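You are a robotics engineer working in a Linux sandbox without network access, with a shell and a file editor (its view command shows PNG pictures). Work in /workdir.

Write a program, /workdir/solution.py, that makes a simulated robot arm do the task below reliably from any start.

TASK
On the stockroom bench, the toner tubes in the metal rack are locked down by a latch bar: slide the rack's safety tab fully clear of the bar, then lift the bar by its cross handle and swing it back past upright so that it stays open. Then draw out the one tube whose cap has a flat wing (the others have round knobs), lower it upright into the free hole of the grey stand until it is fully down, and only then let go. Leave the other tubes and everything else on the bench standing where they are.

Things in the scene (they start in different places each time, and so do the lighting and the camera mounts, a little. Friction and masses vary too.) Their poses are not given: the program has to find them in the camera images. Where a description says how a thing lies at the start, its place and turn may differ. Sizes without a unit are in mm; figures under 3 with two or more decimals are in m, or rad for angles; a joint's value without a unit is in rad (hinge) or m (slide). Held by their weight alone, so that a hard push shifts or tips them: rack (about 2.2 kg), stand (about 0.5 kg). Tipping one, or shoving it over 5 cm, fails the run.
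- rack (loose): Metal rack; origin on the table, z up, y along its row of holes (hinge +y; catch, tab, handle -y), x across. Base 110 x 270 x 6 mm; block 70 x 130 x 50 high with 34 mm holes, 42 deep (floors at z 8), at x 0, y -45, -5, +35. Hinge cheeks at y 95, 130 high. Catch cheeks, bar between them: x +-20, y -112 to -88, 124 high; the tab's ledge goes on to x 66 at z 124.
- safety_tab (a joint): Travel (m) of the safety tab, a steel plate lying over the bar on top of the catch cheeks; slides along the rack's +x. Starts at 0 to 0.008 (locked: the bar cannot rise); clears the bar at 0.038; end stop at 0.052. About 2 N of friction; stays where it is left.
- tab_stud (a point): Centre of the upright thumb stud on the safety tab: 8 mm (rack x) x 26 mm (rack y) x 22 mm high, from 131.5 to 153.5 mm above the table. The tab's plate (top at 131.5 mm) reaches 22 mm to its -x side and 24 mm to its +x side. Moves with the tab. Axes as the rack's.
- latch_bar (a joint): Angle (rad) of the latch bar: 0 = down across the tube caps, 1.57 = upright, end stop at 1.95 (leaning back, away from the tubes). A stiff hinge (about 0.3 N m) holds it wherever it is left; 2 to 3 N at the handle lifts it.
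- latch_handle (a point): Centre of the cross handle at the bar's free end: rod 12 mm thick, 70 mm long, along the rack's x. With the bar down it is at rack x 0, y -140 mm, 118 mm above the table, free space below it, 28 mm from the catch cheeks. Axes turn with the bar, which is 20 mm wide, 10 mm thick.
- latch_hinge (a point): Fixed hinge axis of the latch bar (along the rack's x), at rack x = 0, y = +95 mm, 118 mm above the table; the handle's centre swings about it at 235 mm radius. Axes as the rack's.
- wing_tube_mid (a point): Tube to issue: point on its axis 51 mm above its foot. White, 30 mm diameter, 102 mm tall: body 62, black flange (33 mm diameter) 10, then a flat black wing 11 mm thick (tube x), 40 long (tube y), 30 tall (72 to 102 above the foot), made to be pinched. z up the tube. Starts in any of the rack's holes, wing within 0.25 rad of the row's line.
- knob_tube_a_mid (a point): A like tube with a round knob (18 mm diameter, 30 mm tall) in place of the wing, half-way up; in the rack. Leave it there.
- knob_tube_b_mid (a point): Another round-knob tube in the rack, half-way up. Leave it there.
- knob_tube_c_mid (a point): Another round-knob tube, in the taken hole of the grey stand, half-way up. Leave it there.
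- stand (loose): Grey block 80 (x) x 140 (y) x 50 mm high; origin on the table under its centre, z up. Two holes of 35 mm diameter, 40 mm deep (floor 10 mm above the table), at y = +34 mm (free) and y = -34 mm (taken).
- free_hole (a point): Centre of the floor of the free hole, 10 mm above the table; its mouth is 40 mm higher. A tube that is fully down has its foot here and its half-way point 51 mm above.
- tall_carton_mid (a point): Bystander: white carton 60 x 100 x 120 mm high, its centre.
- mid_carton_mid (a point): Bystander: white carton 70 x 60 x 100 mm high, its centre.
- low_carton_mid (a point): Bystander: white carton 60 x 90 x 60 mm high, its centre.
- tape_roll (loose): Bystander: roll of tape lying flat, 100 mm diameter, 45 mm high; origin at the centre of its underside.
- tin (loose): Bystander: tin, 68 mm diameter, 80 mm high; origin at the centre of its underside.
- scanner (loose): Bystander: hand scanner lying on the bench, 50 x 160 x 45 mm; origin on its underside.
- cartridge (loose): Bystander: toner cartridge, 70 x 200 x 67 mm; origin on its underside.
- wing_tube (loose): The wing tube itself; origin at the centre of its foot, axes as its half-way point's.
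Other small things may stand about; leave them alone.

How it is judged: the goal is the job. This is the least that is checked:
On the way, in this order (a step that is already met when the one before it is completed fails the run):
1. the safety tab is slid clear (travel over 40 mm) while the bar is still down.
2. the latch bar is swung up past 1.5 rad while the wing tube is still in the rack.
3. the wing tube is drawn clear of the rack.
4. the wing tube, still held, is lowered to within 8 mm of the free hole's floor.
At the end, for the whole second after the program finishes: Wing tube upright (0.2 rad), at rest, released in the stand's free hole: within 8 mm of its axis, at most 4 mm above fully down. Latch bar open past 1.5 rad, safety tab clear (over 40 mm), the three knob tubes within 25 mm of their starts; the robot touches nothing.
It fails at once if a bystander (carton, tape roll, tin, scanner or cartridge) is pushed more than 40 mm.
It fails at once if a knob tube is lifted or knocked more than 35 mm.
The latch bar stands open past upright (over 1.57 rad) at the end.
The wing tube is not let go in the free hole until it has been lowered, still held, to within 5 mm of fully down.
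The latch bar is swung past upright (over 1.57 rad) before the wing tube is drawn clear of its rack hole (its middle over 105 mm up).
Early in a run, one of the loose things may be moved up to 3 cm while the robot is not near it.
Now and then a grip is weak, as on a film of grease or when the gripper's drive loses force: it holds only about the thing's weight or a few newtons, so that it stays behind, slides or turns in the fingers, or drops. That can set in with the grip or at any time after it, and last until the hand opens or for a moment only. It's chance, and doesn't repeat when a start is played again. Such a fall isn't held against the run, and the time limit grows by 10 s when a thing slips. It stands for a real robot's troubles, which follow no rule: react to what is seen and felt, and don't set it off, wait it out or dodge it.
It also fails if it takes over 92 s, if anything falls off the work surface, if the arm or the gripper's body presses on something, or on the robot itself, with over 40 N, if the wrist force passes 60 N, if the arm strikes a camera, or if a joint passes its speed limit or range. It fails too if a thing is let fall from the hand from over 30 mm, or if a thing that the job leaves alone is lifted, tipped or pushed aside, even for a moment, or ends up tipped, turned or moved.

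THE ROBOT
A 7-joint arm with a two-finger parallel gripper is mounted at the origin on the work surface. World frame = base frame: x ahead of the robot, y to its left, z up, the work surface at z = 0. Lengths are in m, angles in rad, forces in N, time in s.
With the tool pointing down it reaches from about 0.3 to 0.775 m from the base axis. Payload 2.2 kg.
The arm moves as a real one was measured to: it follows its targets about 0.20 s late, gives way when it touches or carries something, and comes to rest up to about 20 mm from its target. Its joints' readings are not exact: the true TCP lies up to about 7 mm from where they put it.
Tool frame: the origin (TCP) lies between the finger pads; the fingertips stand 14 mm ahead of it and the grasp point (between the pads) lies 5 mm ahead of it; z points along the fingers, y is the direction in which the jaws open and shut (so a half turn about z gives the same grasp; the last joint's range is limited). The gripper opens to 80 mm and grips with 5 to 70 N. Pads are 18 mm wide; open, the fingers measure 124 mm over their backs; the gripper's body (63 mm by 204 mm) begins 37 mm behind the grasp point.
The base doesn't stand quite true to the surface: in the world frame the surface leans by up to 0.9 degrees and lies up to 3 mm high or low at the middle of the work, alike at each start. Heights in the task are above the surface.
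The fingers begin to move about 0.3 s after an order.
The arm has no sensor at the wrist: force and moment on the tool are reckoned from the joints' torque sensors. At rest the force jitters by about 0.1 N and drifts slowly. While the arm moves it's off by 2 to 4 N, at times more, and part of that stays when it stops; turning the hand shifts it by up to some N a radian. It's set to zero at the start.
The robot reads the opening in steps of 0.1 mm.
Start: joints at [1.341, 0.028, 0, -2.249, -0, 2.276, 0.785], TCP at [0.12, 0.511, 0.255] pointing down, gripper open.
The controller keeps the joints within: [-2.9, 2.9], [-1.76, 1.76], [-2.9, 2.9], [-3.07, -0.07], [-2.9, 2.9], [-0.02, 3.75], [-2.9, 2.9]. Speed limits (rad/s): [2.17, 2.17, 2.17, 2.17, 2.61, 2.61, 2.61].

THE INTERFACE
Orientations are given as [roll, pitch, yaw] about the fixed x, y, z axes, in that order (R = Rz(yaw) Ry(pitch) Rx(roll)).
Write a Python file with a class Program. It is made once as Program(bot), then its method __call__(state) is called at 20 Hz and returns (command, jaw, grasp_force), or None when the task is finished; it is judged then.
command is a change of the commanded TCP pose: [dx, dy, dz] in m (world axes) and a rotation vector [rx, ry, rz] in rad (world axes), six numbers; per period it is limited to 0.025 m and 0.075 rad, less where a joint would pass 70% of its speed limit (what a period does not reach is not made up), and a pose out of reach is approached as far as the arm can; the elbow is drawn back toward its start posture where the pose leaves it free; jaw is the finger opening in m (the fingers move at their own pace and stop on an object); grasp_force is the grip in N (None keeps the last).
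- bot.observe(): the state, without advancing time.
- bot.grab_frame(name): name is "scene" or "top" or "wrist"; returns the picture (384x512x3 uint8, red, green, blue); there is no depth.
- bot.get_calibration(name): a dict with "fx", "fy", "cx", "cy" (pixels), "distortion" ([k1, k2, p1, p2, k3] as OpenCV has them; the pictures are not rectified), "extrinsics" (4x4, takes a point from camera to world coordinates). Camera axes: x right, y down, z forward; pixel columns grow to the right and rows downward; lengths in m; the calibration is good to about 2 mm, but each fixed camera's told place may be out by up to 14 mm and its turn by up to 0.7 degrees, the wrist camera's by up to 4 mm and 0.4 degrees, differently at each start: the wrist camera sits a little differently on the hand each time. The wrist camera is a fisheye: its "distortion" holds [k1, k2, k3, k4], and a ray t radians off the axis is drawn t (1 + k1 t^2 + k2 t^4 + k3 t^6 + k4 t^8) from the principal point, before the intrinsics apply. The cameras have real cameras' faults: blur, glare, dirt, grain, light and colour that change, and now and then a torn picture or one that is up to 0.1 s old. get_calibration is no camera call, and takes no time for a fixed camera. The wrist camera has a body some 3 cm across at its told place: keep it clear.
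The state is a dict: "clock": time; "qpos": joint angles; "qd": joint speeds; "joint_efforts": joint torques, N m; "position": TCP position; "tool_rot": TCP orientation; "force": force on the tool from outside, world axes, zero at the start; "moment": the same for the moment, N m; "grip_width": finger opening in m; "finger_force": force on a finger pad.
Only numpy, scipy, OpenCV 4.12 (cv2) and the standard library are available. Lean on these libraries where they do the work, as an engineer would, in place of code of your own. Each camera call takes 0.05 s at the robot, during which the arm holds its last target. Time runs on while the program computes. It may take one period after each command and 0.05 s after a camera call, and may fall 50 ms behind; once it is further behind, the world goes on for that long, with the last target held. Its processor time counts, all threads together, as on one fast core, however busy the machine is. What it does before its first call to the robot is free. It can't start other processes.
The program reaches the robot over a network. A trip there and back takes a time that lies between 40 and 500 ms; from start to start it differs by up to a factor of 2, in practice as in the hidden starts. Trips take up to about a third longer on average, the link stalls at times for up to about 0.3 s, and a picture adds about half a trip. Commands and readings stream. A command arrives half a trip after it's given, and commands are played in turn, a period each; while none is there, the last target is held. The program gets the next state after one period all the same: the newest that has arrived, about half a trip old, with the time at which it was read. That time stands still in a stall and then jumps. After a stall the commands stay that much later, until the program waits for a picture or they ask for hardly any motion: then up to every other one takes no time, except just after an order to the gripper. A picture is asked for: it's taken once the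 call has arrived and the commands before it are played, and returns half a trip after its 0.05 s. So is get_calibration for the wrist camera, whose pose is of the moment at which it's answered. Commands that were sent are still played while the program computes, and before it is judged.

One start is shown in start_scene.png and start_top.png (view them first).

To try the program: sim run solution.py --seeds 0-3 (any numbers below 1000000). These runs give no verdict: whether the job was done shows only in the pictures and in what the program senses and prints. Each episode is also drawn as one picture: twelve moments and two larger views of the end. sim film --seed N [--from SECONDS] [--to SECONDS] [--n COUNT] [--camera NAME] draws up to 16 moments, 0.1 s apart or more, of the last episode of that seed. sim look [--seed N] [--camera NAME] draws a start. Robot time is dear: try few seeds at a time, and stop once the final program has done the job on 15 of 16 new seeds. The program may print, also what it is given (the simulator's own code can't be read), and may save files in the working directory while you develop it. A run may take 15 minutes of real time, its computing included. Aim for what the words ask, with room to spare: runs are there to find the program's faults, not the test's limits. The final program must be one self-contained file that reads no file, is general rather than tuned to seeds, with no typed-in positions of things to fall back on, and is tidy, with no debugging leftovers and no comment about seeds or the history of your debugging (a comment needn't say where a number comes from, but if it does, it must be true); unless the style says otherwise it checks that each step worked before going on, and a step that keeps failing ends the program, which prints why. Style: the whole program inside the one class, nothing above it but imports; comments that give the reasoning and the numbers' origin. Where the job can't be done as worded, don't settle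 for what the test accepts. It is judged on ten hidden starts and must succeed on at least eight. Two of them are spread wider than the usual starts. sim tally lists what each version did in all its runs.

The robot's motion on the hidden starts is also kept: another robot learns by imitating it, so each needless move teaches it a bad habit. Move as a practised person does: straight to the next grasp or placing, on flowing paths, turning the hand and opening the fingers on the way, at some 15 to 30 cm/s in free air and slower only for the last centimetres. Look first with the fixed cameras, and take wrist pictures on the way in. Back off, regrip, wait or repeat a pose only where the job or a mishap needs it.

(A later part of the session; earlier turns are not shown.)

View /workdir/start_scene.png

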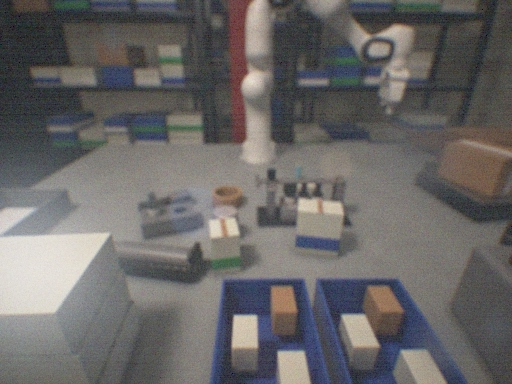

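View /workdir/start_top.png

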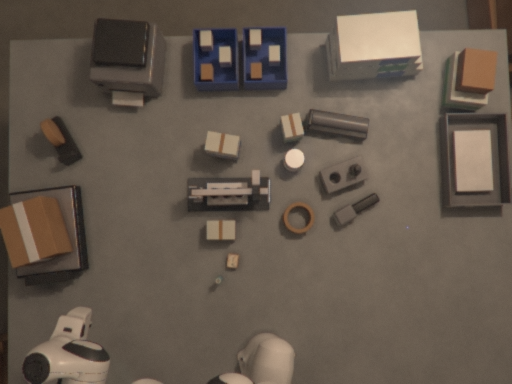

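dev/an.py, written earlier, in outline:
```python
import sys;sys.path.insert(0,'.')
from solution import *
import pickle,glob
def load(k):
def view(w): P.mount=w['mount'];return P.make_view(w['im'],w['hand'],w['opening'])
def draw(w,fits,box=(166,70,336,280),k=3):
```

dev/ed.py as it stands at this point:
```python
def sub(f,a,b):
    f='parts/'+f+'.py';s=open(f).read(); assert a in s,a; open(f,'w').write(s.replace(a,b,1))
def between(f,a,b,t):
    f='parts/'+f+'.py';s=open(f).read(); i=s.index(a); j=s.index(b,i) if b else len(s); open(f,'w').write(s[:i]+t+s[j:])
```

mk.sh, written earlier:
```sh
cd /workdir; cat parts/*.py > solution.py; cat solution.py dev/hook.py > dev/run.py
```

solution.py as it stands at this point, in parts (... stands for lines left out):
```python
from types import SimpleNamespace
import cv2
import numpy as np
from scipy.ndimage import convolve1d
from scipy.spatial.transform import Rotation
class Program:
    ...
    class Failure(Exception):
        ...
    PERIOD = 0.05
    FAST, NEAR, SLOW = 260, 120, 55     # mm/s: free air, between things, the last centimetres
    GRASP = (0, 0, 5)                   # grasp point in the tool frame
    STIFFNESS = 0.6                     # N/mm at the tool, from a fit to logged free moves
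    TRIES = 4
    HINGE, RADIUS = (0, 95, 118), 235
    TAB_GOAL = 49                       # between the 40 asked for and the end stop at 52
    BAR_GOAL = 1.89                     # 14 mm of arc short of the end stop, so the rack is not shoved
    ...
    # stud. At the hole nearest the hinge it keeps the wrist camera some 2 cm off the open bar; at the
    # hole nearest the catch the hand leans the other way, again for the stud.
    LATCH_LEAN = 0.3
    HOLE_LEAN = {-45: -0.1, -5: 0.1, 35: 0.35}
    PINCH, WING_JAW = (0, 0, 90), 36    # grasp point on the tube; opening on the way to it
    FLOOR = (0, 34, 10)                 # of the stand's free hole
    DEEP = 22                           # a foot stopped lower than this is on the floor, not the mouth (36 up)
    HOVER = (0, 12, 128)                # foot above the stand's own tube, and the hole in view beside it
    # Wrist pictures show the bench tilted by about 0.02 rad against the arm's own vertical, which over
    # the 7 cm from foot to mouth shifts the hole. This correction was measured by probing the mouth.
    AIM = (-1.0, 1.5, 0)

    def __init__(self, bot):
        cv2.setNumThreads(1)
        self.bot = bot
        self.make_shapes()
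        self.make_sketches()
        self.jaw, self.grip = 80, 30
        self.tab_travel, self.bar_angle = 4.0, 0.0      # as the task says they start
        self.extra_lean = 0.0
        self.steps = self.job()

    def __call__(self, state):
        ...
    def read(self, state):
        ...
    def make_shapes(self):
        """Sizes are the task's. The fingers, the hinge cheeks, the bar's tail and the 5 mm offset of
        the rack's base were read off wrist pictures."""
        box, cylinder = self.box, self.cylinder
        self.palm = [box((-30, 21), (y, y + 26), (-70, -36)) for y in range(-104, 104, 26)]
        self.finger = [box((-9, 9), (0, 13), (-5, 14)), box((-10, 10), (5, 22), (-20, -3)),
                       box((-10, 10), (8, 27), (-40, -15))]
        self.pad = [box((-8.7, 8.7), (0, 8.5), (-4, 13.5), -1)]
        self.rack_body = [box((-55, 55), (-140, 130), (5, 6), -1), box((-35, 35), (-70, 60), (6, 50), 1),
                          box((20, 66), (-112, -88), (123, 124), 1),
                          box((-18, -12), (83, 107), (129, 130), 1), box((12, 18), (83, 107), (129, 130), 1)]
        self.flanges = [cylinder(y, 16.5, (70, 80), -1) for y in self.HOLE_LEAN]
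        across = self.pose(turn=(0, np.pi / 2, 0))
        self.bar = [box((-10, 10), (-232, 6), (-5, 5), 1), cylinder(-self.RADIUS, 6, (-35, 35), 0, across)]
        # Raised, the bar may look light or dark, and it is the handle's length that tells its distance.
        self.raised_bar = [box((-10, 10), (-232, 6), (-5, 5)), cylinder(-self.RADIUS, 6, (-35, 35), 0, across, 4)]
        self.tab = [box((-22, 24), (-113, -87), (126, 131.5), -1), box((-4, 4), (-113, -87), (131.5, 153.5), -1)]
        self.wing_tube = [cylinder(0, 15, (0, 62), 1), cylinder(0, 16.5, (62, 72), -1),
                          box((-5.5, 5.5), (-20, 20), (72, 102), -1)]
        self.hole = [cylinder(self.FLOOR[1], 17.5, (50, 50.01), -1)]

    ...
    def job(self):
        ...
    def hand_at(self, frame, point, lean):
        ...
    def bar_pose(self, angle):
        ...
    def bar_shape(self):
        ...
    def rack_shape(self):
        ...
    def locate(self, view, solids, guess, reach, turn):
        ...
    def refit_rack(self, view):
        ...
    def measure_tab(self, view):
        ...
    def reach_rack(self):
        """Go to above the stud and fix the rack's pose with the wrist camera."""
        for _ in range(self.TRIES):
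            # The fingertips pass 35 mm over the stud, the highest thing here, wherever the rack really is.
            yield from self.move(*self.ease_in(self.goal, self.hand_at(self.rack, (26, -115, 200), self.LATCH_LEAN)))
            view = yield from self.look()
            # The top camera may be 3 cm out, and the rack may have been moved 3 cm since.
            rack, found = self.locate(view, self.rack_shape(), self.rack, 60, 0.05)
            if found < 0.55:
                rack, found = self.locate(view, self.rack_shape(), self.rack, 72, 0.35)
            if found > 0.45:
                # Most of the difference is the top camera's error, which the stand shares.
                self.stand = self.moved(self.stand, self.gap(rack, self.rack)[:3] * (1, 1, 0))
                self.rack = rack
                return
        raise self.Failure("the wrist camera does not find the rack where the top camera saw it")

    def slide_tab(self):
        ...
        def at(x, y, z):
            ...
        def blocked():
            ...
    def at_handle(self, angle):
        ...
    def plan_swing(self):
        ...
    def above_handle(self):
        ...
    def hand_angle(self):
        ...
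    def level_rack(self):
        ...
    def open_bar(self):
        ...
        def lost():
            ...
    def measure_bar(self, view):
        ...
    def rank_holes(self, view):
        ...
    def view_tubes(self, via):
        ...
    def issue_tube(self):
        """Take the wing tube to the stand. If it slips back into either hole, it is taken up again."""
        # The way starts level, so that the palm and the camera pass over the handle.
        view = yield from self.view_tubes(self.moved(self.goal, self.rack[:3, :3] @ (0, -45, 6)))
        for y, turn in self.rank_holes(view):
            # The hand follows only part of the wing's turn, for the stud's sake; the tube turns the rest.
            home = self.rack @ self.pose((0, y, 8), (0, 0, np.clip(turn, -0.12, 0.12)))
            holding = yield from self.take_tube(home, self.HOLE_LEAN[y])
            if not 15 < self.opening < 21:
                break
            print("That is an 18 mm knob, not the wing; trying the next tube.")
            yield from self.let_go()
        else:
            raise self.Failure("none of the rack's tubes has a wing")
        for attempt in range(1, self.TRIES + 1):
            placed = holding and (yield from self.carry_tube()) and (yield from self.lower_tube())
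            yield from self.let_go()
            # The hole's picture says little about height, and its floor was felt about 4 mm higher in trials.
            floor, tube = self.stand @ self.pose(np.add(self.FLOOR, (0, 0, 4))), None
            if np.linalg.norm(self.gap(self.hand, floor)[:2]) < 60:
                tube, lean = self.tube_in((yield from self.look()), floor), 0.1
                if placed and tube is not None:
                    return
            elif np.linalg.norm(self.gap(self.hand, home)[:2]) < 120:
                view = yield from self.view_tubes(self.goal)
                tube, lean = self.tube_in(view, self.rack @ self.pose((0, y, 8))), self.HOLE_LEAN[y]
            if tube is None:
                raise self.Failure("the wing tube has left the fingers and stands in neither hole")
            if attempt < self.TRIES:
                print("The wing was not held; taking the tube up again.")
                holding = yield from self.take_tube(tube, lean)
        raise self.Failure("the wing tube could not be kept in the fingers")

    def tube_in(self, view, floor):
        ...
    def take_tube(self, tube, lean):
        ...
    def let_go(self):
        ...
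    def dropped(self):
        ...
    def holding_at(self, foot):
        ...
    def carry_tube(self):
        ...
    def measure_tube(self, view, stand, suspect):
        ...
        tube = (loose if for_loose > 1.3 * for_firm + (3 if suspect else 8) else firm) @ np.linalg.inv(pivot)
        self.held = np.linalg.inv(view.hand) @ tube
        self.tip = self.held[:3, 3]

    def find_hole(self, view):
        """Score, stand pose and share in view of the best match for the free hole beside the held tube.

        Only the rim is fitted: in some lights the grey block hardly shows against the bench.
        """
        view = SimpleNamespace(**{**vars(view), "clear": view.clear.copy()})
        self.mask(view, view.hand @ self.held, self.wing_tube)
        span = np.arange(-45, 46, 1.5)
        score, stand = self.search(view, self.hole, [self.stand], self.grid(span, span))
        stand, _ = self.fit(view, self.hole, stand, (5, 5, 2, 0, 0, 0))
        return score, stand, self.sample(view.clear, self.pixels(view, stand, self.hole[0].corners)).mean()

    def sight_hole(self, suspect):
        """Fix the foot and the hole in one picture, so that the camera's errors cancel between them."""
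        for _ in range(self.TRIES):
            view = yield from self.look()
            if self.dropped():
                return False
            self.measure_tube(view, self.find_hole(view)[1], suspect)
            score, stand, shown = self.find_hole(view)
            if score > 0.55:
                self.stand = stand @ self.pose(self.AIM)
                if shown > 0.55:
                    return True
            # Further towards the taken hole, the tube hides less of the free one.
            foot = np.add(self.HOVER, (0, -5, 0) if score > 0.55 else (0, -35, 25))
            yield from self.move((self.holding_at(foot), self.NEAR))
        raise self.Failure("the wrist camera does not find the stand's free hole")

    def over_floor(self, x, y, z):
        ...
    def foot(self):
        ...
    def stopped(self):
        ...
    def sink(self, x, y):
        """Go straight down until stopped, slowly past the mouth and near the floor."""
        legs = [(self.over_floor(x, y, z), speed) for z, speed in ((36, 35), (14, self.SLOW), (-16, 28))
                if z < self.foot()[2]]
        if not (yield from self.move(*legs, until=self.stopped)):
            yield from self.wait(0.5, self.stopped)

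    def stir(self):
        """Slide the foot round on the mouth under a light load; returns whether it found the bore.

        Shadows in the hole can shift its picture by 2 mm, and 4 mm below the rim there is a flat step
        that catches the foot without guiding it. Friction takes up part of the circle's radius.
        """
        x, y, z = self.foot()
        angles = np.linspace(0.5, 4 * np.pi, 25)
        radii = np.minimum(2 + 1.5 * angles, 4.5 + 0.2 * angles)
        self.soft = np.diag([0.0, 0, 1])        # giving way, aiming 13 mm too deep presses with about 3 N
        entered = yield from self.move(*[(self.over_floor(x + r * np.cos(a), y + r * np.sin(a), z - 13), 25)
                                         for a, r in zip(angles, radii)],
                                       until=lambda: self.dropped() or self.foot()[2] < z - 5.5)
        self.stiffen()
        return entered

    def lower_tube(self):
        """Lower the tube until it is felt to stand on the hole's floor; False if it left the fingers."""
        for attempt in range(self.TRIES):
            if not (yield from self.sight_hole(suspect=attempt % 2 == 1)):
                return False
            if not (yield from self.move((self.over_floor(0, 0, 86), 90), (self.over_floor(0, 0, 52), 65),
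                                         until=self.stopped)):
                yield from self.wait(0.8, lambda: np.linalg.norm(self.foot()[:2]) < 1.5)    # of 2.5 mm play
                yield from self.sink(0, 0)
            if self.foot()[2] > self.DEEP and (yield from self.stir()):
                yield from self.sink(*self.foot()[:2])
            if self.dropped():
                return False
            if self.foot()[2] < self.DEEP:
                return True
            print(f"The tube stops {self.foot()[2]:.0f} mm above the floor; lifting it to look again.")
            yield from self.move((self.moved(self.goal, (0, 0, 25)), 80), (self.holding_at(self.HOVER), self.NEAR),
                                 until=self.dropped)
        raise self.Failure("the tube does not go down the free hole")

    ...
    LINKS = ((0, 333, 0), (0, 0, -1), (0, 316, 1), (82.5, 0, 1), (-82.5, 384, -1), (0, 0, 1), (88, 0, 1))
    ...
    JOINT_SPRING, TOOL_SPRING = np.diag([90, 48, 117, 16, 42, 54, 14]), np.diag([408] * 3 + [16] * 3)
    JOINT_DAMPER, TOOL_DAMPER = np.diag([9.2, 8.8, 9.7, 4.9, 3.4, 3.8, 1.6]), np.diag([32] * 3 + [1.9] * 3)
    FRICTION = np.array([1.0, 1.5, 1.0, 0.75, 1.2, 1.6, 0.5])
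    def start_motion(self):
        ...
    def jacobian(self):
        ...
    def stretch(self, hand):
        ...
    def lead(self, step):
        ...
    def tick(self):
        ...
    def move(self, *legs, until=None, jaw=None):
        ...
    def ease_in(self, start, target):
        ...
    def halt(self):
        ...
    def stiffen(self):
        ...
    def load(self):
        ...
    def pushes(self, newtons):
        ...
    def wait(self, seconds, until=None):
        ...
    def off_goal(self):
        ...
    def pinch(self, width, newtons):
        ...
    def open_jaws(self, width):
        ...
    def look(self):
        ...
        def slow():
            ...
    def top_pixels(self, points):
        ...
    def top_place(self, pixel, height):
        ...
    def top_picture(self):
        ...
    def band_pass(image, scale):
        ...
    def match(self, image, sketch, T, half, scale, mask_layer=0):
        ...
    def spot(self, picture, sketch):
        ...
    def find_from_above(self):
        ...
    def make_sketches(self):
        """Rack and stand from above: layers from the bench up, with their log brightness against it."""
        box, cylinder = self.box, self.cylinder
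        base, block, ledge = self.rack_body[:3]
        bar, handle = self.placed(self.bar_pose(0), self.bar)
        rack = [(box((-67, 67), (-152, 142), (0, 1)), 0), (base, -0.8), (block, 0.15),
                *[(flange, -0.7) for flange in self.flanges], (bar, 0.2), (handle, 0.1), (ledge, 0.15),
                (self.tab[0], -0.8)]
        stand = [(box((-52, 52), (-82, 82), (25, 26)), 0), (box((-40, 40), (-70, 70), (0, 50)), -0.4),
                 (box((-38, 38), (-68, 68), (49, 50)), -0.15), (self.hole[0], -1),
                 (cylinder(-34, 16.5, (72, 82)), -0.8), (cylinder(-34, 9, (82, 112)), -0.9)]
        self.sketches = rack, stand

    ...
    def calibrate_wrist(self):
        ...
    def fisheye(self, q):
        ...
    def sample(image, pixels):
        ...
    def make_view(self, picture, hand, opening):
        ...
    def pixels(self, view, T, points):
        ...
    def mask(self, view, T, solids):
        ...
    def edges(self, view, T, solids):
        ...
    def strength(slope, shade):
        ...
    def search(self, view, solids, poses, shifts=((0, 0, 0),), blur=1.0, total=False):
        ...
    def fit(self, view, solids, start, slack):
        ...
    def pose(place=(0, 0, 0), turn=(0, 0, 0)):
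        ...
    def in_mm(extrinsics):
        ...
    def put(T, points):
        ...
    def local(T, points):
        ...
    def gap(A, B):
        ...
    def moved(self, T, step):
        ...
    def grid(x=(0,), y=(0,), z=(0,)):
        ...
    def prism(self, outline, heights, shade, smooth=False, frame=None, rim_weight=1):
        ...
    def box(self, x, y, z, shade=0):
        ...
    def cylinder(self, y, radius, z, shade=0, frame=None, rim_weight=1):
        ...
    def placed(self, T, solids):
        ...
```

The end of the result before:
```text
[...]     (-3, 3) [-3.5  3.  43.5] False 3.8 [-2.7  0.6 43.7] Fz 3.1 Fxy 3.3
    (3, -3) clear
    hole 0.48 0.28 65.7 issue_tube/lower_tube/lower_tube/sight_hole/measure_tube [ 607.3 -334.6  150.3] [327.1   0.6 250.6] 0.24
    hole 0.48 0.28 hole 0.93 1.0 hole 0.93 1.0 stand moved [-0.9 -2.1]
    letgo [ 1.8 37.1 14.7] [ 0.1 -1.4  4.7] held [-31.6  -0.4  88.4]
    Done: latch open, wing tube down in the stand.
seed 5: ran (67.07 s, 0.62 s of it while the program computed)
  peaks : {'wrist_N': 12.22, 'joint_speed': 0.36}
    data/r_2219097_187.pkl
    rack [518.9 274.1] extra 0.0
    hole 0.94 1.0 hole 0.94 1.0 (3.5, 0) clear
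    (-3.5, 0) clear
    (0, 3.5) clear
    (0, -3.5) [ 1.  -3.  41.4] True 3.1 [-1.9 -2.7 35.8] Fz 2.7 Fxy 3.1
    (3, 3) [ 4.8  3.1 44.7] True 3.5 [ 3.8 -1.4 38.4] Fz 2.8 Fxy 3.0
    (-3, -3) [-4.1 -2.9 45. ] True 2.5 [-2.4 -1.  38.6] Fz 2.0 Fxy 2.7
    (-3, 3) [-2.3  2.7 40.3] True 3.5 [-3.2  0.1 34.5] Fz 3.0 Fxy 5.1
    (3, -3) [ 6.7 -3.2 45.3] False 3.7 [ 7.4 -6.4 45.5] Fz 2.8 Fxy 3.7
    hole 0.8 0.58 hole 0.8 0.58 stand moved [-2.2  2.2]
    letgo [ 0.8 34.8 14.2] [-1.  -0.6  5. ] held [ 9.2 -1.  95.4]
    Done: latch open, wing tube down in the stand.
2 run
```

```bash
cd /workdir; cat > dev/a9.py <<'E'
from an import *
M=P.pose((0,34,50));Mi=np.linalg.inv(M)
box=P.placed(Mi,[P.box((-40,40),(-40,70),(0,50))]);hole=P.placed(Mi,P.hole)
top=P.placed(Mi,[P.prism([(-40,-70),(40,-70),(40,70),(-40,70)],(0,50),0,False,None,3)]);h16=P.placed(Mi,[P.cylinder(34,16.3,(50,50.01),-1)])
R=[]
for i,f in enumerate(sorted(glob.glob('data/r_*'))):
    if i in(0,2):continue
    d=load(i);V=[w for w in d['views'] if 'sight' in w['w']]
    if any(k in f for k in('22054','22085')):continue
    tk=V[0]['held'];S0=V[0]['stand']@M;tip=tk[:3,3]
    F=np.array([P.local(S0,P.put(l['hand'],tip)) for l in d['log'] if 'lower' in l['w']]);z=F[:,2]-F[:,2].min()
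    ins=[F[k,:2] for k in range(1,len(z)) if z[k-1]>34>=z[k]]
    fz=np.array([l['st']['force'][2] for l in d['log'] if 'lower' in l['w']]);fz-=np.median(fz[:25])
    step=F[(z>35)&(z<37.5)&(fz>4),:2];topc=F[(z>39.3)&(z<41.5)&(fz>4),:2]
    G=P.grid(np.arange(-8,8,.25),np.arange(-8,8,.25))[:,:2]+ins[-1];D=lambda A:np.linalg.norm(G[:,None]-np.array(A).reshape(-1,2),axis=2)
    c=(np.maximum(D(ins)-2.7,0)**2).sum(1)+.3*((np.maximum(2.5-D(step),0)**2).sum(1)+(np.maximum(D(step)-5,0)**2).sum(1)+(np.maximum(4.5-D(topc),0)**2).sum(1));p=np.exp(-(c-c.min())/.5);p/=p.sum();T=p@G;sd=np.sqrt(p@((G-T)**2).sum(1)/2)
    for w in V[:2]:
        v=view(w);P.taken=P.held=tk;P.stand=V[0]['stand'];P.measure_tube(v,P.find_hole(v)[1],False);s,S,sh=P.find_hole(v)
        if sh<.55:continue
        dt=(P.put(v.hand,P.held[:3,3])-P.put(v.hand,tip))@S0[:3,:3];P.mask(v,v.hand@P.held,P.wing_tube)
        E=[S@M,P.fit(v,h16,S@M,(5,5,1,0,0,0))[0],P.fit(v,box+hole,S@M@P.pose((0,0,4)),(3,3,1.5,0,0,.05))[0],P.fit(v,top+h16,S@M@P.pose((0,0,4)),(3,3,1.5,0,0,.05))[0]]
        e=[T-(P.local(S0,x[:3,3])-dt)[:2] for x in E];R.append(np.r_[np.ravel(e),dt[:2],sd]);print(f[-11:-4],round(tip[0]),round(sd,1),*e,'dt',dt[:2])
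R=np.array(R);w=R[:,-1]<1;print(R[w].mean(0),'\n',R[w].std(0),(R[w,:8]-np.tile(R[w,8:10],4)).std(0))
d=load('097_400');F=np.array([P.put(l['hand'],l['tip']) for l in d['log'] if 'stir' in l['w']]);print((F[:146:5]-F[0]).T)
E
python3 dev/a9.py
```

```text
887_233 -32 0.9 [0.5 1.6] [-0.3  0.3] [-0.1  1.4] [-0.9  0.7] dt [-1.6 -0.1]
887_233 -32 0.9 [-0.1  0.4] [-0.4 -0.9] [-0.3  0.2] [-0.6 -1.2] dt [0.1 1.2]
861_233 -32 1.7 [0.5 0.1] [-0.8 -1.1] [0.2 0.1] [-1.1 -1. ] dt [-1.6  0.1]
0862_47 -31 1.7 [2.7 2.9] [1.5 2. ] [2.4 2.8] [2.1 1.7] dt [-0.8  0.4]
0862_47 -31 1.7 [2.  2.3] [1.5 1.3] [1.6 2.5] [1.4 1.5] dt [-1.   0.5]
878_353 -9 1.7 [-0.2  0.6] [-1.2 -0.8] [-0.3  0.3] [-0.6  0.2] dt [-0.5  0.2]
0879_74 -31 1.7 [3.6 1.1] [ 2.7 -0.1] [3.6 1. ] [3.7 0.4] dt [-0.3  1.1]
0879_74 -31 1.7 [-0.4  0.2] [-1.3 -0.3] [-0.5 -0.1] [-0.9 -0.2] dt [-0.8 -0.6]
8338_74 -32 0.9 [1.7 2.6] [0.9 1.4] [1.7 2.5] [1.8 1.9] dt [-0.6  1.7]
8338_74 -32 0.9 [1.1 2.8] [0.4 1.6] [0.8 2.4] [0.8 1.9] dt [-0.5  1.3]
375_187 10 0.6 [-0.8  2.2] [-1.2  0.5] [-1.  1.] [-1.1 -1.1] dt [-0.7 -1.3]
375_187 10 0.6 [-1.9  2.2] [-2.6  0.6] [-1.9  1.6] [-2.  -0.1] dt [-0.6 -1. ]
197_406 9 1.7 [-1.1  1.9] [-1.9  0.3] [-1.5  0.7] [-1.7 -0.7] dt [ 0.1 -0.1]
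198_244 9 1.7 [-1.2  1.9] [-1.6  0.2] [-1.   1.4] [-1.1 -0.9] dt [-0.3  0.4]
219_424 -32 1.5 [3.8 2.8] [2.7 1.7] [3.8 2.6] [3.5 1.7] dt [-0.7  2.3]
219_424 -32 1.5 [1.3 2. ] [1.3 0.6] [1.7 1.9] [1.6 0.3] dt [-1.4  1.5]
221_994 10 1.7 [-1.4  1.3] [-2.2 -0.2] [-1.6  0.2] [-1.8  0.1] dt [ 0.  -0.4]
731_464 9 1.7 [-1.4  1.3] [-1.9 -0.4] [-1.5  0.3] [-1.6 -0.8] dt [-0.7 -0.8]
734_116 -8 1.7 [-1.1  1.6] [-1.7  0.2] [-1.6  1.3] [-2.1  1. ] dt [-0.7 -0.7]
742_242 -7 1.7 [-1.4  1.7] [-2.3  0.3] [-1.5  0.7] [-1.7  0.1] dt [-0.5 -0.9]
846_431 -32 1.7 [-0.7  2.1] [-1.7  1.3] [-0.9  2.2] [-1.3  1.7] dt [-1.3 -0.8]
980_400 -32 1.7 [-0.9  1.4] [-2.   0.2] [-1.   1.2] [-0.7  0.8] dt [-0.   0.4]
7980_96 -30 1.8 [-0.5  2. ] [-1.7  0.8] [-0.3  1.8] [-0.4  1. ] dt [-1.1  2.5]
981_144 -31 1.7 [-0.4  1.5] [-1.1  0.4] [-0.4  1.4] [-0.8  0.7] dt [-1.7  0.8]
097_187 10 0.3 [-0.9  1.9] [-1.4  0.2] [-1.2  0.9] [-1.3 -1.3] dt [-0.8 -1.1]
097_187 10 0.3 [2.  0.7] [ 2.8 -0.3] [ 0.5 -1.4] [ 0.6 -1.9] dt [-1.  -1.2]
097_400 -32 0.4 [1.1 1.3] [-0.  0.] [1.1 1.1] [1.5 0.8] dt [-0.7  0.7]
[ 0.3  1.8 -0.2  0.4 -0.   1.1 -0.1 -0.  -0.7  0.   0.6] 
 [1.2 0.8 1.5 0.7 1.1 1.1 1.3 1.4 0.4 1.1 0.3] [1.4 1.3 1.6 1.2 1.2 1.1 1.3 1. ]
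[[ 0.   0.2  0.2  0.4  0.6  0.1  0.   0.3  1.1  2.   1.8  0.7 -0.9 -1.1  0.   3.   3.1  3.2  3.1  2.9  2.3  2.7  3.5  4.2  4.9  4.7  4.3  3.5  3.6  4. ]
 [ 0.  -0.2 -0.1  0.1  0.5  0.4 -0.4 -1.7 -1.6 -0.3  1.7  2.1  0.5 -1.8 -2.4  4.3  4.2  4.2  4.2  4.3  4.6  4.2  3.2  2.8  4.2  4.9  4.8  3.8  2.7  2.1]
 [ 0.   0.3  0.3  0.2  0.1  0.2  0.3  0.3  0.3  0.  -0.   0.1  0.2  0.3  0.3 -0.4 -0.2 -0.2 -0.3 -0.2 -0.1 -0.1 -0.3 -0.6 -0.9 -0.6 -0.4 -0.4 -1.8 -4.1]]
```

```bash
cd /workdir; PYTHONPATH=dev python3 - <<'E'
from ed import *
j='1_job';h='0_head'
between(h,"    # Wrist pictures show","\n    def __init__",'''    # The hand's attitude is read wrong by about 0.02 rad, which over the 7 cm from foot to mouth shifts
    # the hole. The correction, for an upright hand and per rad of lean, comes from where the foot
    # entered and where it caught in trials; so does the bench's rise on the stand's side.
    AIM, AIM_PER_LEAN = np.array([-0.6, 1.2, 0]), np.array([4.5, 1.5, 0])
    BENCH_RISE = 4
''')
sub(h,"(0, 12, 128)","(0, 12, 124)")
sub(j,"                self.stand = self.moved(self.stand, self.gap(rack, self.rack)[:3] * (1, 1, 0))","                self.stand = self.moved(self.stand, (*self.gap(rack, self.rack)[:2], self.BENCH_RISE))")
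between(j,"            # The hole's picture says","            if np.linalg.norm(self.gap(self.hand, floor)","            floor, tube = self.stand @ self.pose(self.FLOOR), None\n")
sub(j,"Only the rim is fitted: in some lights the grey block hardly shows against the bench.","The rim is searched for, and the block's edges only help to refine its place: in some lights\n        the grey block hardly shows against the bench.")
sub(j,"(5, 5, 2, 0, 0, 0))\n",'''(5, 5, 0, 0, 0, 0))
        mouth = self.pose(np.add(self.FLOOR, (0, 0, 40)))
        shape = self.placed(np.linalg.inv(mouth), self.block + self.hole)
        seen, _ = self.fit(view, shape, stand @ mouth, (3, 3, 1.5, 0, 0, 0.05))
        stand = self.moved(stand, self.gap(seen, stand @ mouth)[:3])
''')
sub(h,"        self.hole = [","        self.block = [box((-40, 40), (-70, 70), (0, 50))]\n        self.hole = [")
sub('3_top',"(box((-40, 40), (-70, 70), (0, 50)), -0.4)","(self.block[0], -0.4)")
sub(j,"                self.stand = stand @ self.pose(self.AIM)","                lean = np.arcsin(self.held[0, 2])\n                self.stand = stand @ self.pose(self.AIM + lean * self.AIM_PER_LEAN)")
sub(j,"((36, 35), (14, self.SLOW), (-16, 28))","((33, 35), (10, self.SLOW), (-20, 28))");sub(j,"(0, 0, 86), 90), (self.over_floor(0, 0, 52)","(0, 0, 82), 90), (self.over_floor(0, 0, 48)")
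sub(j,"np.minimum(2 + 1.5 * angles, 4.5 + 0.2 * angles)","np.minimum(4 + 3 * angles, 7.5 + 0.2 * angles)");sub(j,"z - 13), 25)","z - 13), 36)");sub(j,"Friction takes up part of the circle's radius.","Friction takes up some 5 mm of the circle's radius.")
E
sh mk.sh; sed -n '/^B2=Program/,$p' dev/exp.py | sed 's/r=yield from super().lower_tube()/yield from s.move((s.holding_at(s.HOVER),120));r=yield from super().lower_tube()/; s/,54)/,50)/; s/54-s/50-s/; s/34/31/g' > dev/tail.py; cat dev/run.py dev/tail.py > dev/exp.py; sim run dev/exp.py --seeds 104 | grep -v -e printed -e drawn -e tab | sed 's/(forces smoothed.*limit)//'; python3 -c "
from solution import *
P=Program(None);print(np.arcsin(np.linalg.inv(P.hand_at(np.eye(4),P.PINCH,.35))[0,2]))"
```

```text
seed 104: ran (66.56 s, 0.64 s of it while the program computed)
  peaks : {'wrist_N': 6.32, 'joint_speed': 0.4}
    /workdir/dev/exp.py:1051: RuntimeWarning: Mean of empty slice.
      print(aim,a,ok,round(s.clock-t,1),s.foot(),'Fz',F[8:,2].mean().round(1),'Fxy',np.hypot(*F[:,:2].T).max().round(1))
    numpy/_core/_methods.py:144: RuntimeWarning: invalid value encountered in scalar divide
      ret = ret.dtype.type(ret / rcount)
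    data/r_2221437_400.pkl
    rack [559.  155.3] extra 0.0
    hole 0.82 0.78 hole 0.81 0.76 (3.5, 0) clear
    (-3.5, 0) [-4.1  0.6 39.5] False 3.7 [-2.7 -2.5 36.2] Fz 2.5 Fxy 3.4
    (0, 3.5) clear
    (0, -3.5) [-1.  -2.9 35.9] True 1.5 [-3.2 -1.7 30.3] Fz 1.8 Fxy 2.3
    (3, 3) [ 3.7  2.4 39.3] True 3.3 [ 0.5 -1.8 32.5] Fz 2.8 Fxy 3.7
    (-3, -3) [-3.9 -1.6 35.4] True 0.2 [-3.7 -2.  29.5] Fz nan Fxy 2.4
    (-3, 3) [-3.4  2.6 35.3] True 2.0 [-3.5 -1.4 29.7] Fz 2.1 Fxy 4.2
    (3, -3) [ 3.9 -3.7 39.6] True 3.1 [-2.2 -3.7 33.5] Fz 2.6 Fxy 3.9
    hole 0.86 0.74 hole 0.86 0.74 stand moved [-1.9 -3.3]
    letgo [ 0.2 34.4 10. ] [-0.1  0.4  8.4] held [-30.7  -0.5  89.9]
    Done: latch open, wing tube down in the stand.
1 run
0.35
```

```bash
cd /workdir; awk 'length>120' solution.py; grep -n -i -e seed -e dbg solution.py; for f in $(grep -o 'def [a-z_]*' solution.py | cut -c5- | sort -u); do [ $(grep -c "\b$f\b" solution.py) -lt 2 ] && echo unused $f; done; sed -n '/    def move(self/,/top camera$/p' solution.py | head -100; sim run solution.py --seeds 200-207 | grep -v -e printed | sed 's/(forces smoothed.*limit)//'
```

```text
unused __call__
unused __init__
    def move(self, *legs, until=None, jaw=None):
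        """Run through (pose, speed) legs without stopping; returns True if until() cut that short.

        jaw is (seconds, opening): an order to the fingers on the way.
        """
        start = self.goal
        knots, times = [np.zeros(6)], [0.0]
        for target, speed in legs:
            knots.append(self.gap(target, start))
            change = knots[-1] - knots[-2]
            # Turning at 0.8 rad/s keeps the wrist joints well inside their speed limits.
            times.append(times[-1] + max(np.linalg.norm(change[:3]) / speed, np.linalg.norm(change[3:]) / 0.8, 1e-3))
        clock = np.arange(-4, np.ceil(times[-1] / self.PERIOD) + 5) * self.PERIOD
        path = np.array([np.interp(clock, times, k) for k in np.transpose(knots)])
        window = np.hanning(11)[1:-1]       # rounds start, corners and end over 0.45 s
        for i, offset in enumerate(convolve1d(path, window / window.sum(), mode="nearest").T[1:]):
            if until and until():
                self.halt()
                return True
            if jaw and i * self.PERIOD >= jaw[0]:
                self.jaw = jaw[1]
            self.goal = self.moved(start, offset)
            yield self.tick()
        return False

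    def ease_in(self, start, target):
        """Legs for a fast stretch that brakes over its last 25 mm; a sharper stop sets the arm swaying.

        The stretch bends round the base where a straight one would fold the elbow to its limit.
        """
        way = self.gap(target, start)
        nearest = min(420, np.hypot(*start[:2, 3]), np.hypot(*target[:2, 3]))
        legs = []
        for share in np.linspace(0, 1 - 25 / max(np.linalg.norm(way[:3]), 25), 9)[1:]:
            T = self.moved(start, way * share)
            T[:2, 3] *= max(1, nearest / np.hypot(*T[:2, 3]))
            legs.append((T, self.FAST))
        return *legs, (target, 90)

    def halt(self):
        """Take the goal back to where the hand is, so that it stops pressing."""
        self.goal = self.hand.copy()
        self.lagged, self.expected = [self.goal] * 2, [self.goal] * 7

    def stiffen(self):
        """Stop giving way, and stay where that has led the hand."""
        shift = self.soft @ self.gap(self.hand, self.goal)[:3]
        self.goal = self.moved(self.goal, shift)
        self.lagged, self.expected = [self.goal] * 2, [self.goal] * 7
        self.trim[:3] -= shift
        self.soft = np.zeros((3, 3))

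    def load(self):
        """Force on the hand, over the last 0.1 s, beyond what it read in free air."""
        return np.mean([*self.forces[-2:], self.force], 0) - self.tare

    def pushes(self, newtons):
        """A test for contact; the reading is off by up to 4 N in motion, so ask for more than that."""
        return lambda: np.linalg.norm(self.load()) > newtons

    def wait(self, seconds, until=None):
        """Hold the goal; returns True as soon as until() holds."""
        for _ in range(round(seconds / self.PERIOD)):
            if until and until():
                return True
            yield self.tick()
        return False

    def off_goal(self):
        return self.put(self.goal, self.tip) - self.put(self.hand, self.tip)

    def pinch(self, width, newtons):
        """Close on a thing of known width; returns whether it is in the fingers."""
        # The fingers start 0.3 s after the order, by when the lagging arm has arrived.
        self.jaw, self.grip = max(0, width - 15), newtons
        yield from self.wait(1.6, lambda: self.opening < width - 4 or (self.squeeze > 3 and self.opening < width + 2))
        yield from self.wait(0.1)
        return abs(self.opening - width) < 3

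    def open_jaws(self, width):
        enough = min(width - 2, self.opening + 12)
        self.jaw = width
        if not (yield from self.wait(2, lambda: self.opening > enough)):
            raise self.Failure("the fingers do not open")

    def look(self):
        """Take a wrist picture once the hand is slow enough for one 0.1 s old to be within about 1 mm."""
        def slow():
            then, before = self.trail[0]
            travel = np.linalg.norm(self.gap(self.hand, before) * (1, 1, 1, 100, 100, 100))
            fresh = self.clock > self.trail[-1][0]
            return fresh and np.linalg.norm(self.off_goal()) < 8 and travel < 12 * (self.clock - then)

        yield from self.wait(1.2, slow)
        self.tare = np.median(self.forces, 0)
        picture = self.bot.grab_frame("wrist")
        self.read(self.bot.observe())
        return self.make_view(picture, self.hand, self.opening)

    # ---------------------------------------------------------------- top camera
seed 200: ran (29.94 s, 0.43 s of it while the program computed)
  peaks : {'wrist_N': 7.92, 'joint_speed': 0.37}
    Done: latch open, wing tube down in the stand.
seed 201: ran (29.76 s, 0.45 s of it while the program computed)
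  peaks : {'wrist_N': 6.93, 'joint_speed': 0.38}
    Done: latch open, wing tube down in the stand.
seed 202: ran (28.59 s, 0.45 s of it while the program computed)
  peaks : {'wrist_N': 5.12, 'joint_speed': 0.4}
    Done: latch open, wing tube down in the stand.
seed 203: ran (29.8 s, 0.46 s of it while the program computed)
  peaks : {'wrist_N': 6.64, 'joint_speed': 0.33}
    Done: latch open, wing tube down in the stand.
seed 204: ran (29.52 s, 0.46 s of it while the program computed)
  peaks : {'wrist_N': 6.88, 'joint_speed': 0.36}
    Done: latch open, wing tube down in the stand.
seed 205: ran (28.96 s, 0.42 s of it while the program computed)
  peaks : {'wrist_N': 6.87, 'joint_speed': 0.33}
    Done: latch open, wing tube down in the stand.
seed 206: ran (30.72 s, 0.41 s of it while the program computed)
  peaks : {'wrist_N': 11.98, 'joint_speed': 0.34}
    Done: latch open, wing tube down in the stand.
seed 207: ran (29.82 s, 0.44 s of it while the program computed)
  peaks : {'wrist_N': 6.0, 'joint_speed': 0.35}
    Done: latch open, wing tube down in the stand.
seed 200 drawn, picture: /workdir/pics/film_46_200.png
seed 201 drawn, picture: /workdir/pics/film_46_201.png
seed 202 drawn, picture: /workdir/pics/film_46_202.png
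seed 203 drawn, picture: /workdir/pics/film_46_203.png
seed 204 drawn, picture: /workdir/pics/film_46_204.png
seed 205 drawn, picture: /workdir/pics/film_46_205.png
seed 206 drawn, picture: /workdir/pics/film_46_206.png
seed 207 drawn, picture: /workdir/pics/film_46_207.png
8 run
```

```bash
cd /workdir; sim run solution.py --seeds 208-215 | grep -v -e printed -e drawn| sed 's/(forces smoothed.*limit)//'; python3 -c "
import cv2,glob,numpy as np
I=[]
for s in range(200,216):
    im=cv2.imread(glob.glob(f'pics/film_*_{s}.png')[0]);a=np.hstack([cv2.resize(im[850:975,250:340],None,fx=2,fy=2),im[755:1005,710:1110]]);cv2.putText(a,str(s),(3,18),0,.6,(0,255,255),2);I.append(a)
I+=[I[0]*0]*2
cv2.imwrite('m.png',np.vstack([np.hstack(I[i:i+3]) for i in range(0,18,3)]))"; sim film --seed 206 --camera top --n 2
```

View /workdir/m.png

```text
seed 208: ran (29.81 s, 0.42 s of it while the program computed)
  peaks : {'wrist_N': 7.38, 'joint_speed': 0.34}
    Done: latch open, wing tube down in the stand.
seed 209: ran (29.46 s, 0.5 s of it while the program computed)
  peaks : {'wrist_N': 5.97, 'joint_speed': 0.37}
    Done: latch open, wing tube down in the stand.
seed 210: ran (29.84 s, 0.45 s of it while the program computed)
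  peaks : {'wrist_N': 9.94, 'joint_speed': 0.41}
    Done: latch open, wing tube down in the stand.
seed 211: ran (28.59 s, 0.4 s of it while the program computed)
  peaks : {'wrist_N': 7.13, 'joint_speed': 0.39}
    Done: latch open, wing tube down in the stand.
seed 212: ran (29.99 s, 0.46 s of it while the program computed)
  peaks : {'wrist_N': 4.96, 'joint_speed': 0.36}
    Done: latch open, wing tube down in the stand.
seed 213: ran (29.92 s, 0.39 s of it while the program computed)
  peaks : {'wrist_N': 4.32, 'joint_speed': 0.32}
    Done: latch open, wing tube down in the stand.
seed 214: ran (29.09 s, 0.43 s of it while the program computed)
  peaks : {'wrist_N': 4.46, 'joint_speed': 0.42}
    Done: latch open, wing tube down in the stand.
seed 215: ran (29.24 s, 0.39 s of it while the program computed)
  peaks : {'wrist_N': 4.66, 'joint_speed': 0.38}
    Done: latch open, wing tube down in the stand.
8 run
picture: /workdir/pics/part_1_206.png
```

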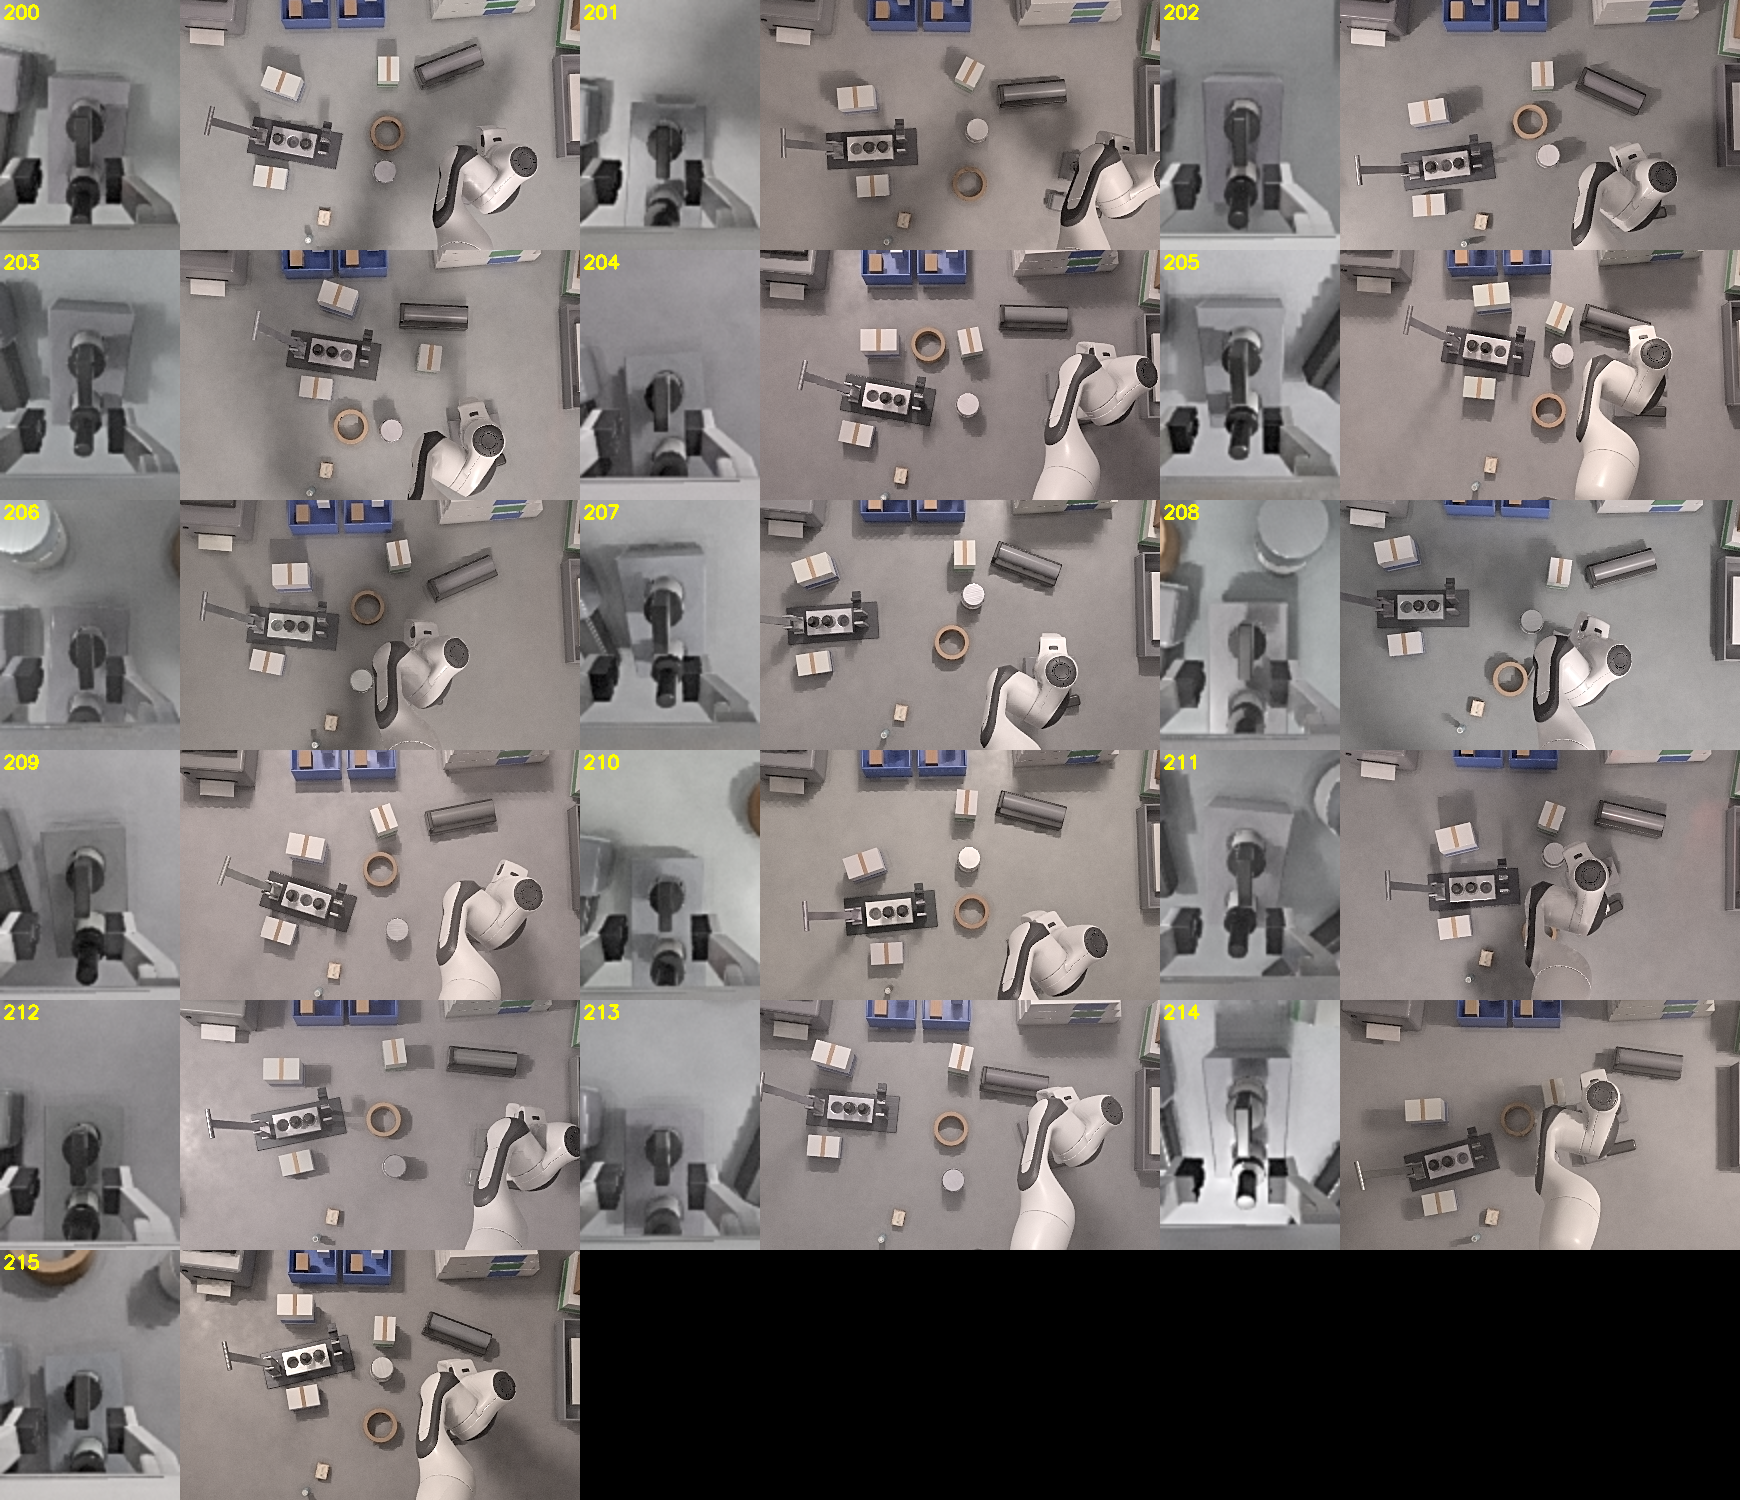

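```bash
cd /workdir; f=$(sim film --seed 210 --camera top --n 2 | cut -d' ' -f2); python3 -c "
import cv2,numpy as np
cv2.imwrite('m.png',np.vstack([cv2.imread('pics/part_1_206.png'),cv2.imread('$f')]))"; sim tally
```

View /workdir/m.png

```text
versions 1-2: 3 runs
version 3, dev/run.py: 1 runs, on seeds 0; peak wrist force 20 N, highest fall 15 mm, largest shift of a thing to be left alone 31 mm
version 4, dev/run.py: 2 runs, on seeds 1-2; peak wrist force 11 N, highest fall 0 mm, largest shift of a thing to be left alone 2 mm
version 5, dev/run.py: 4 runs, on seeds 1-4; peak wrist force 13 N, highest fall 0 mm, largest shift of a thing to be left alone 1 mm
version 6, dev/exp.py: 2 runs, on seeds 4-5; peak wrist force 13 N, highest fall 0 mm, largest shift of a thing to be left alone 1 mm
version 7, dev/run.py: 8 runs, on seeds 6-13; peak wrist force 8 N, highest fall 0 mm, largest shift of a thing to be left alone 6 mm
version 8, dev/exp.py: 2 runs, on seeds 14-15; peak wrist force 7 N, highest fall 34 mm, largest shift of a thing to be left alone 3 mm
version 9, dev/exp.py: 2 runs, on seeds 16-17; peak wrist force 10 N, highest fall 30 mm, largest shift of a thing to be left alone 4 mm
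version 10, solution.py: 8 runs, on seeds 100-107; peak wrist force 9 N, highest fall 0 mm, largest shift of a thing to be left alone 2 mm
version 11, dev/run.py: 3 runs, on seeds 104,106-107; peak wrist force 6 N, highest fall 0 mm, largest shift of a thing to be left alone 2 mm
version 12, dev/exp.py: 2 runs, on seeds 5,104; peak wrist force 12 N, highest fall 0 mm, largest shift of a thing to be left alone 2 mm
version 13, dev/exp.py: 1 runs, on seeds 104; peak wrist force 6 N, highest fall 0 mm, largest shift of a thing to be left alone 2 mm
version 14, solution.py as it stands: 16 runs, on seeds 200-215; peak wrist force 12 N, highest fall 0 mm, largest shift of a thing to be left alone 3 mm
```

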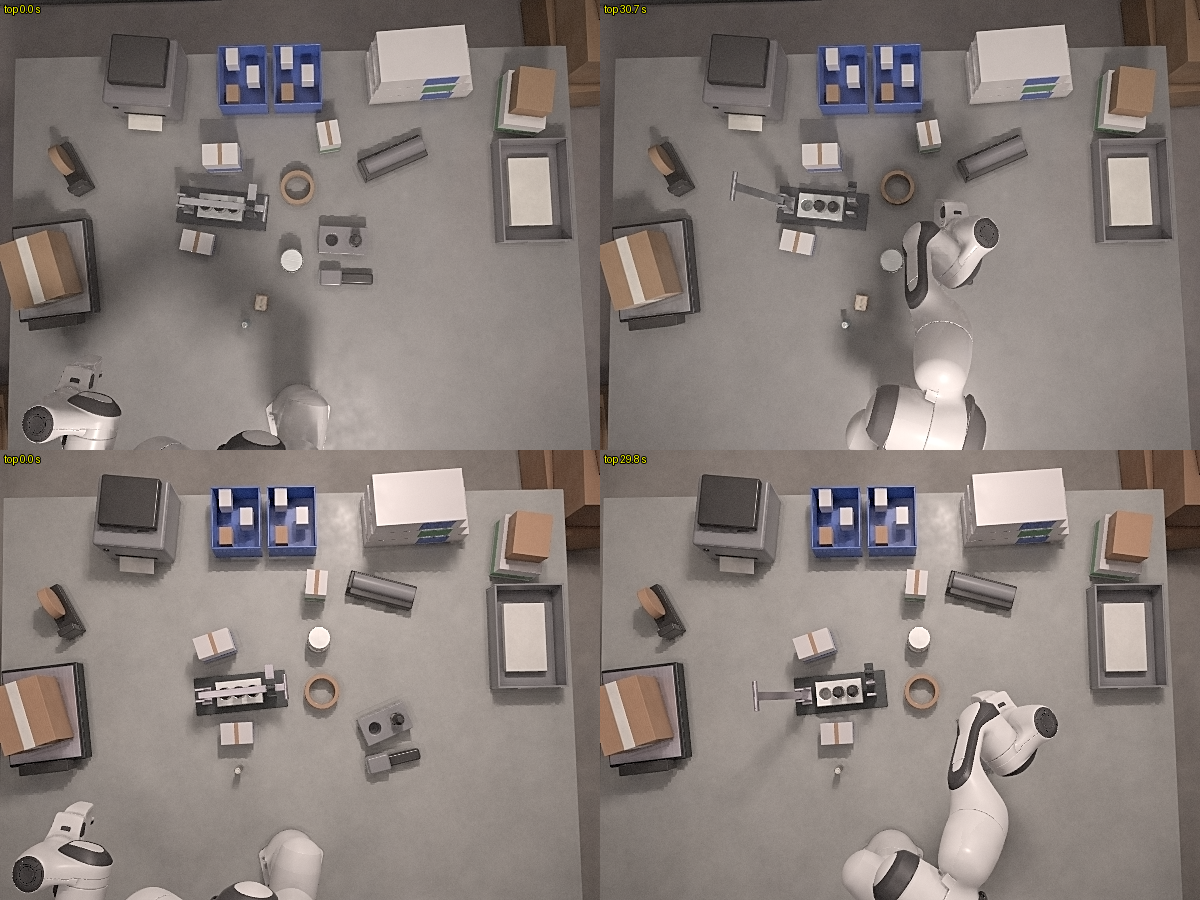

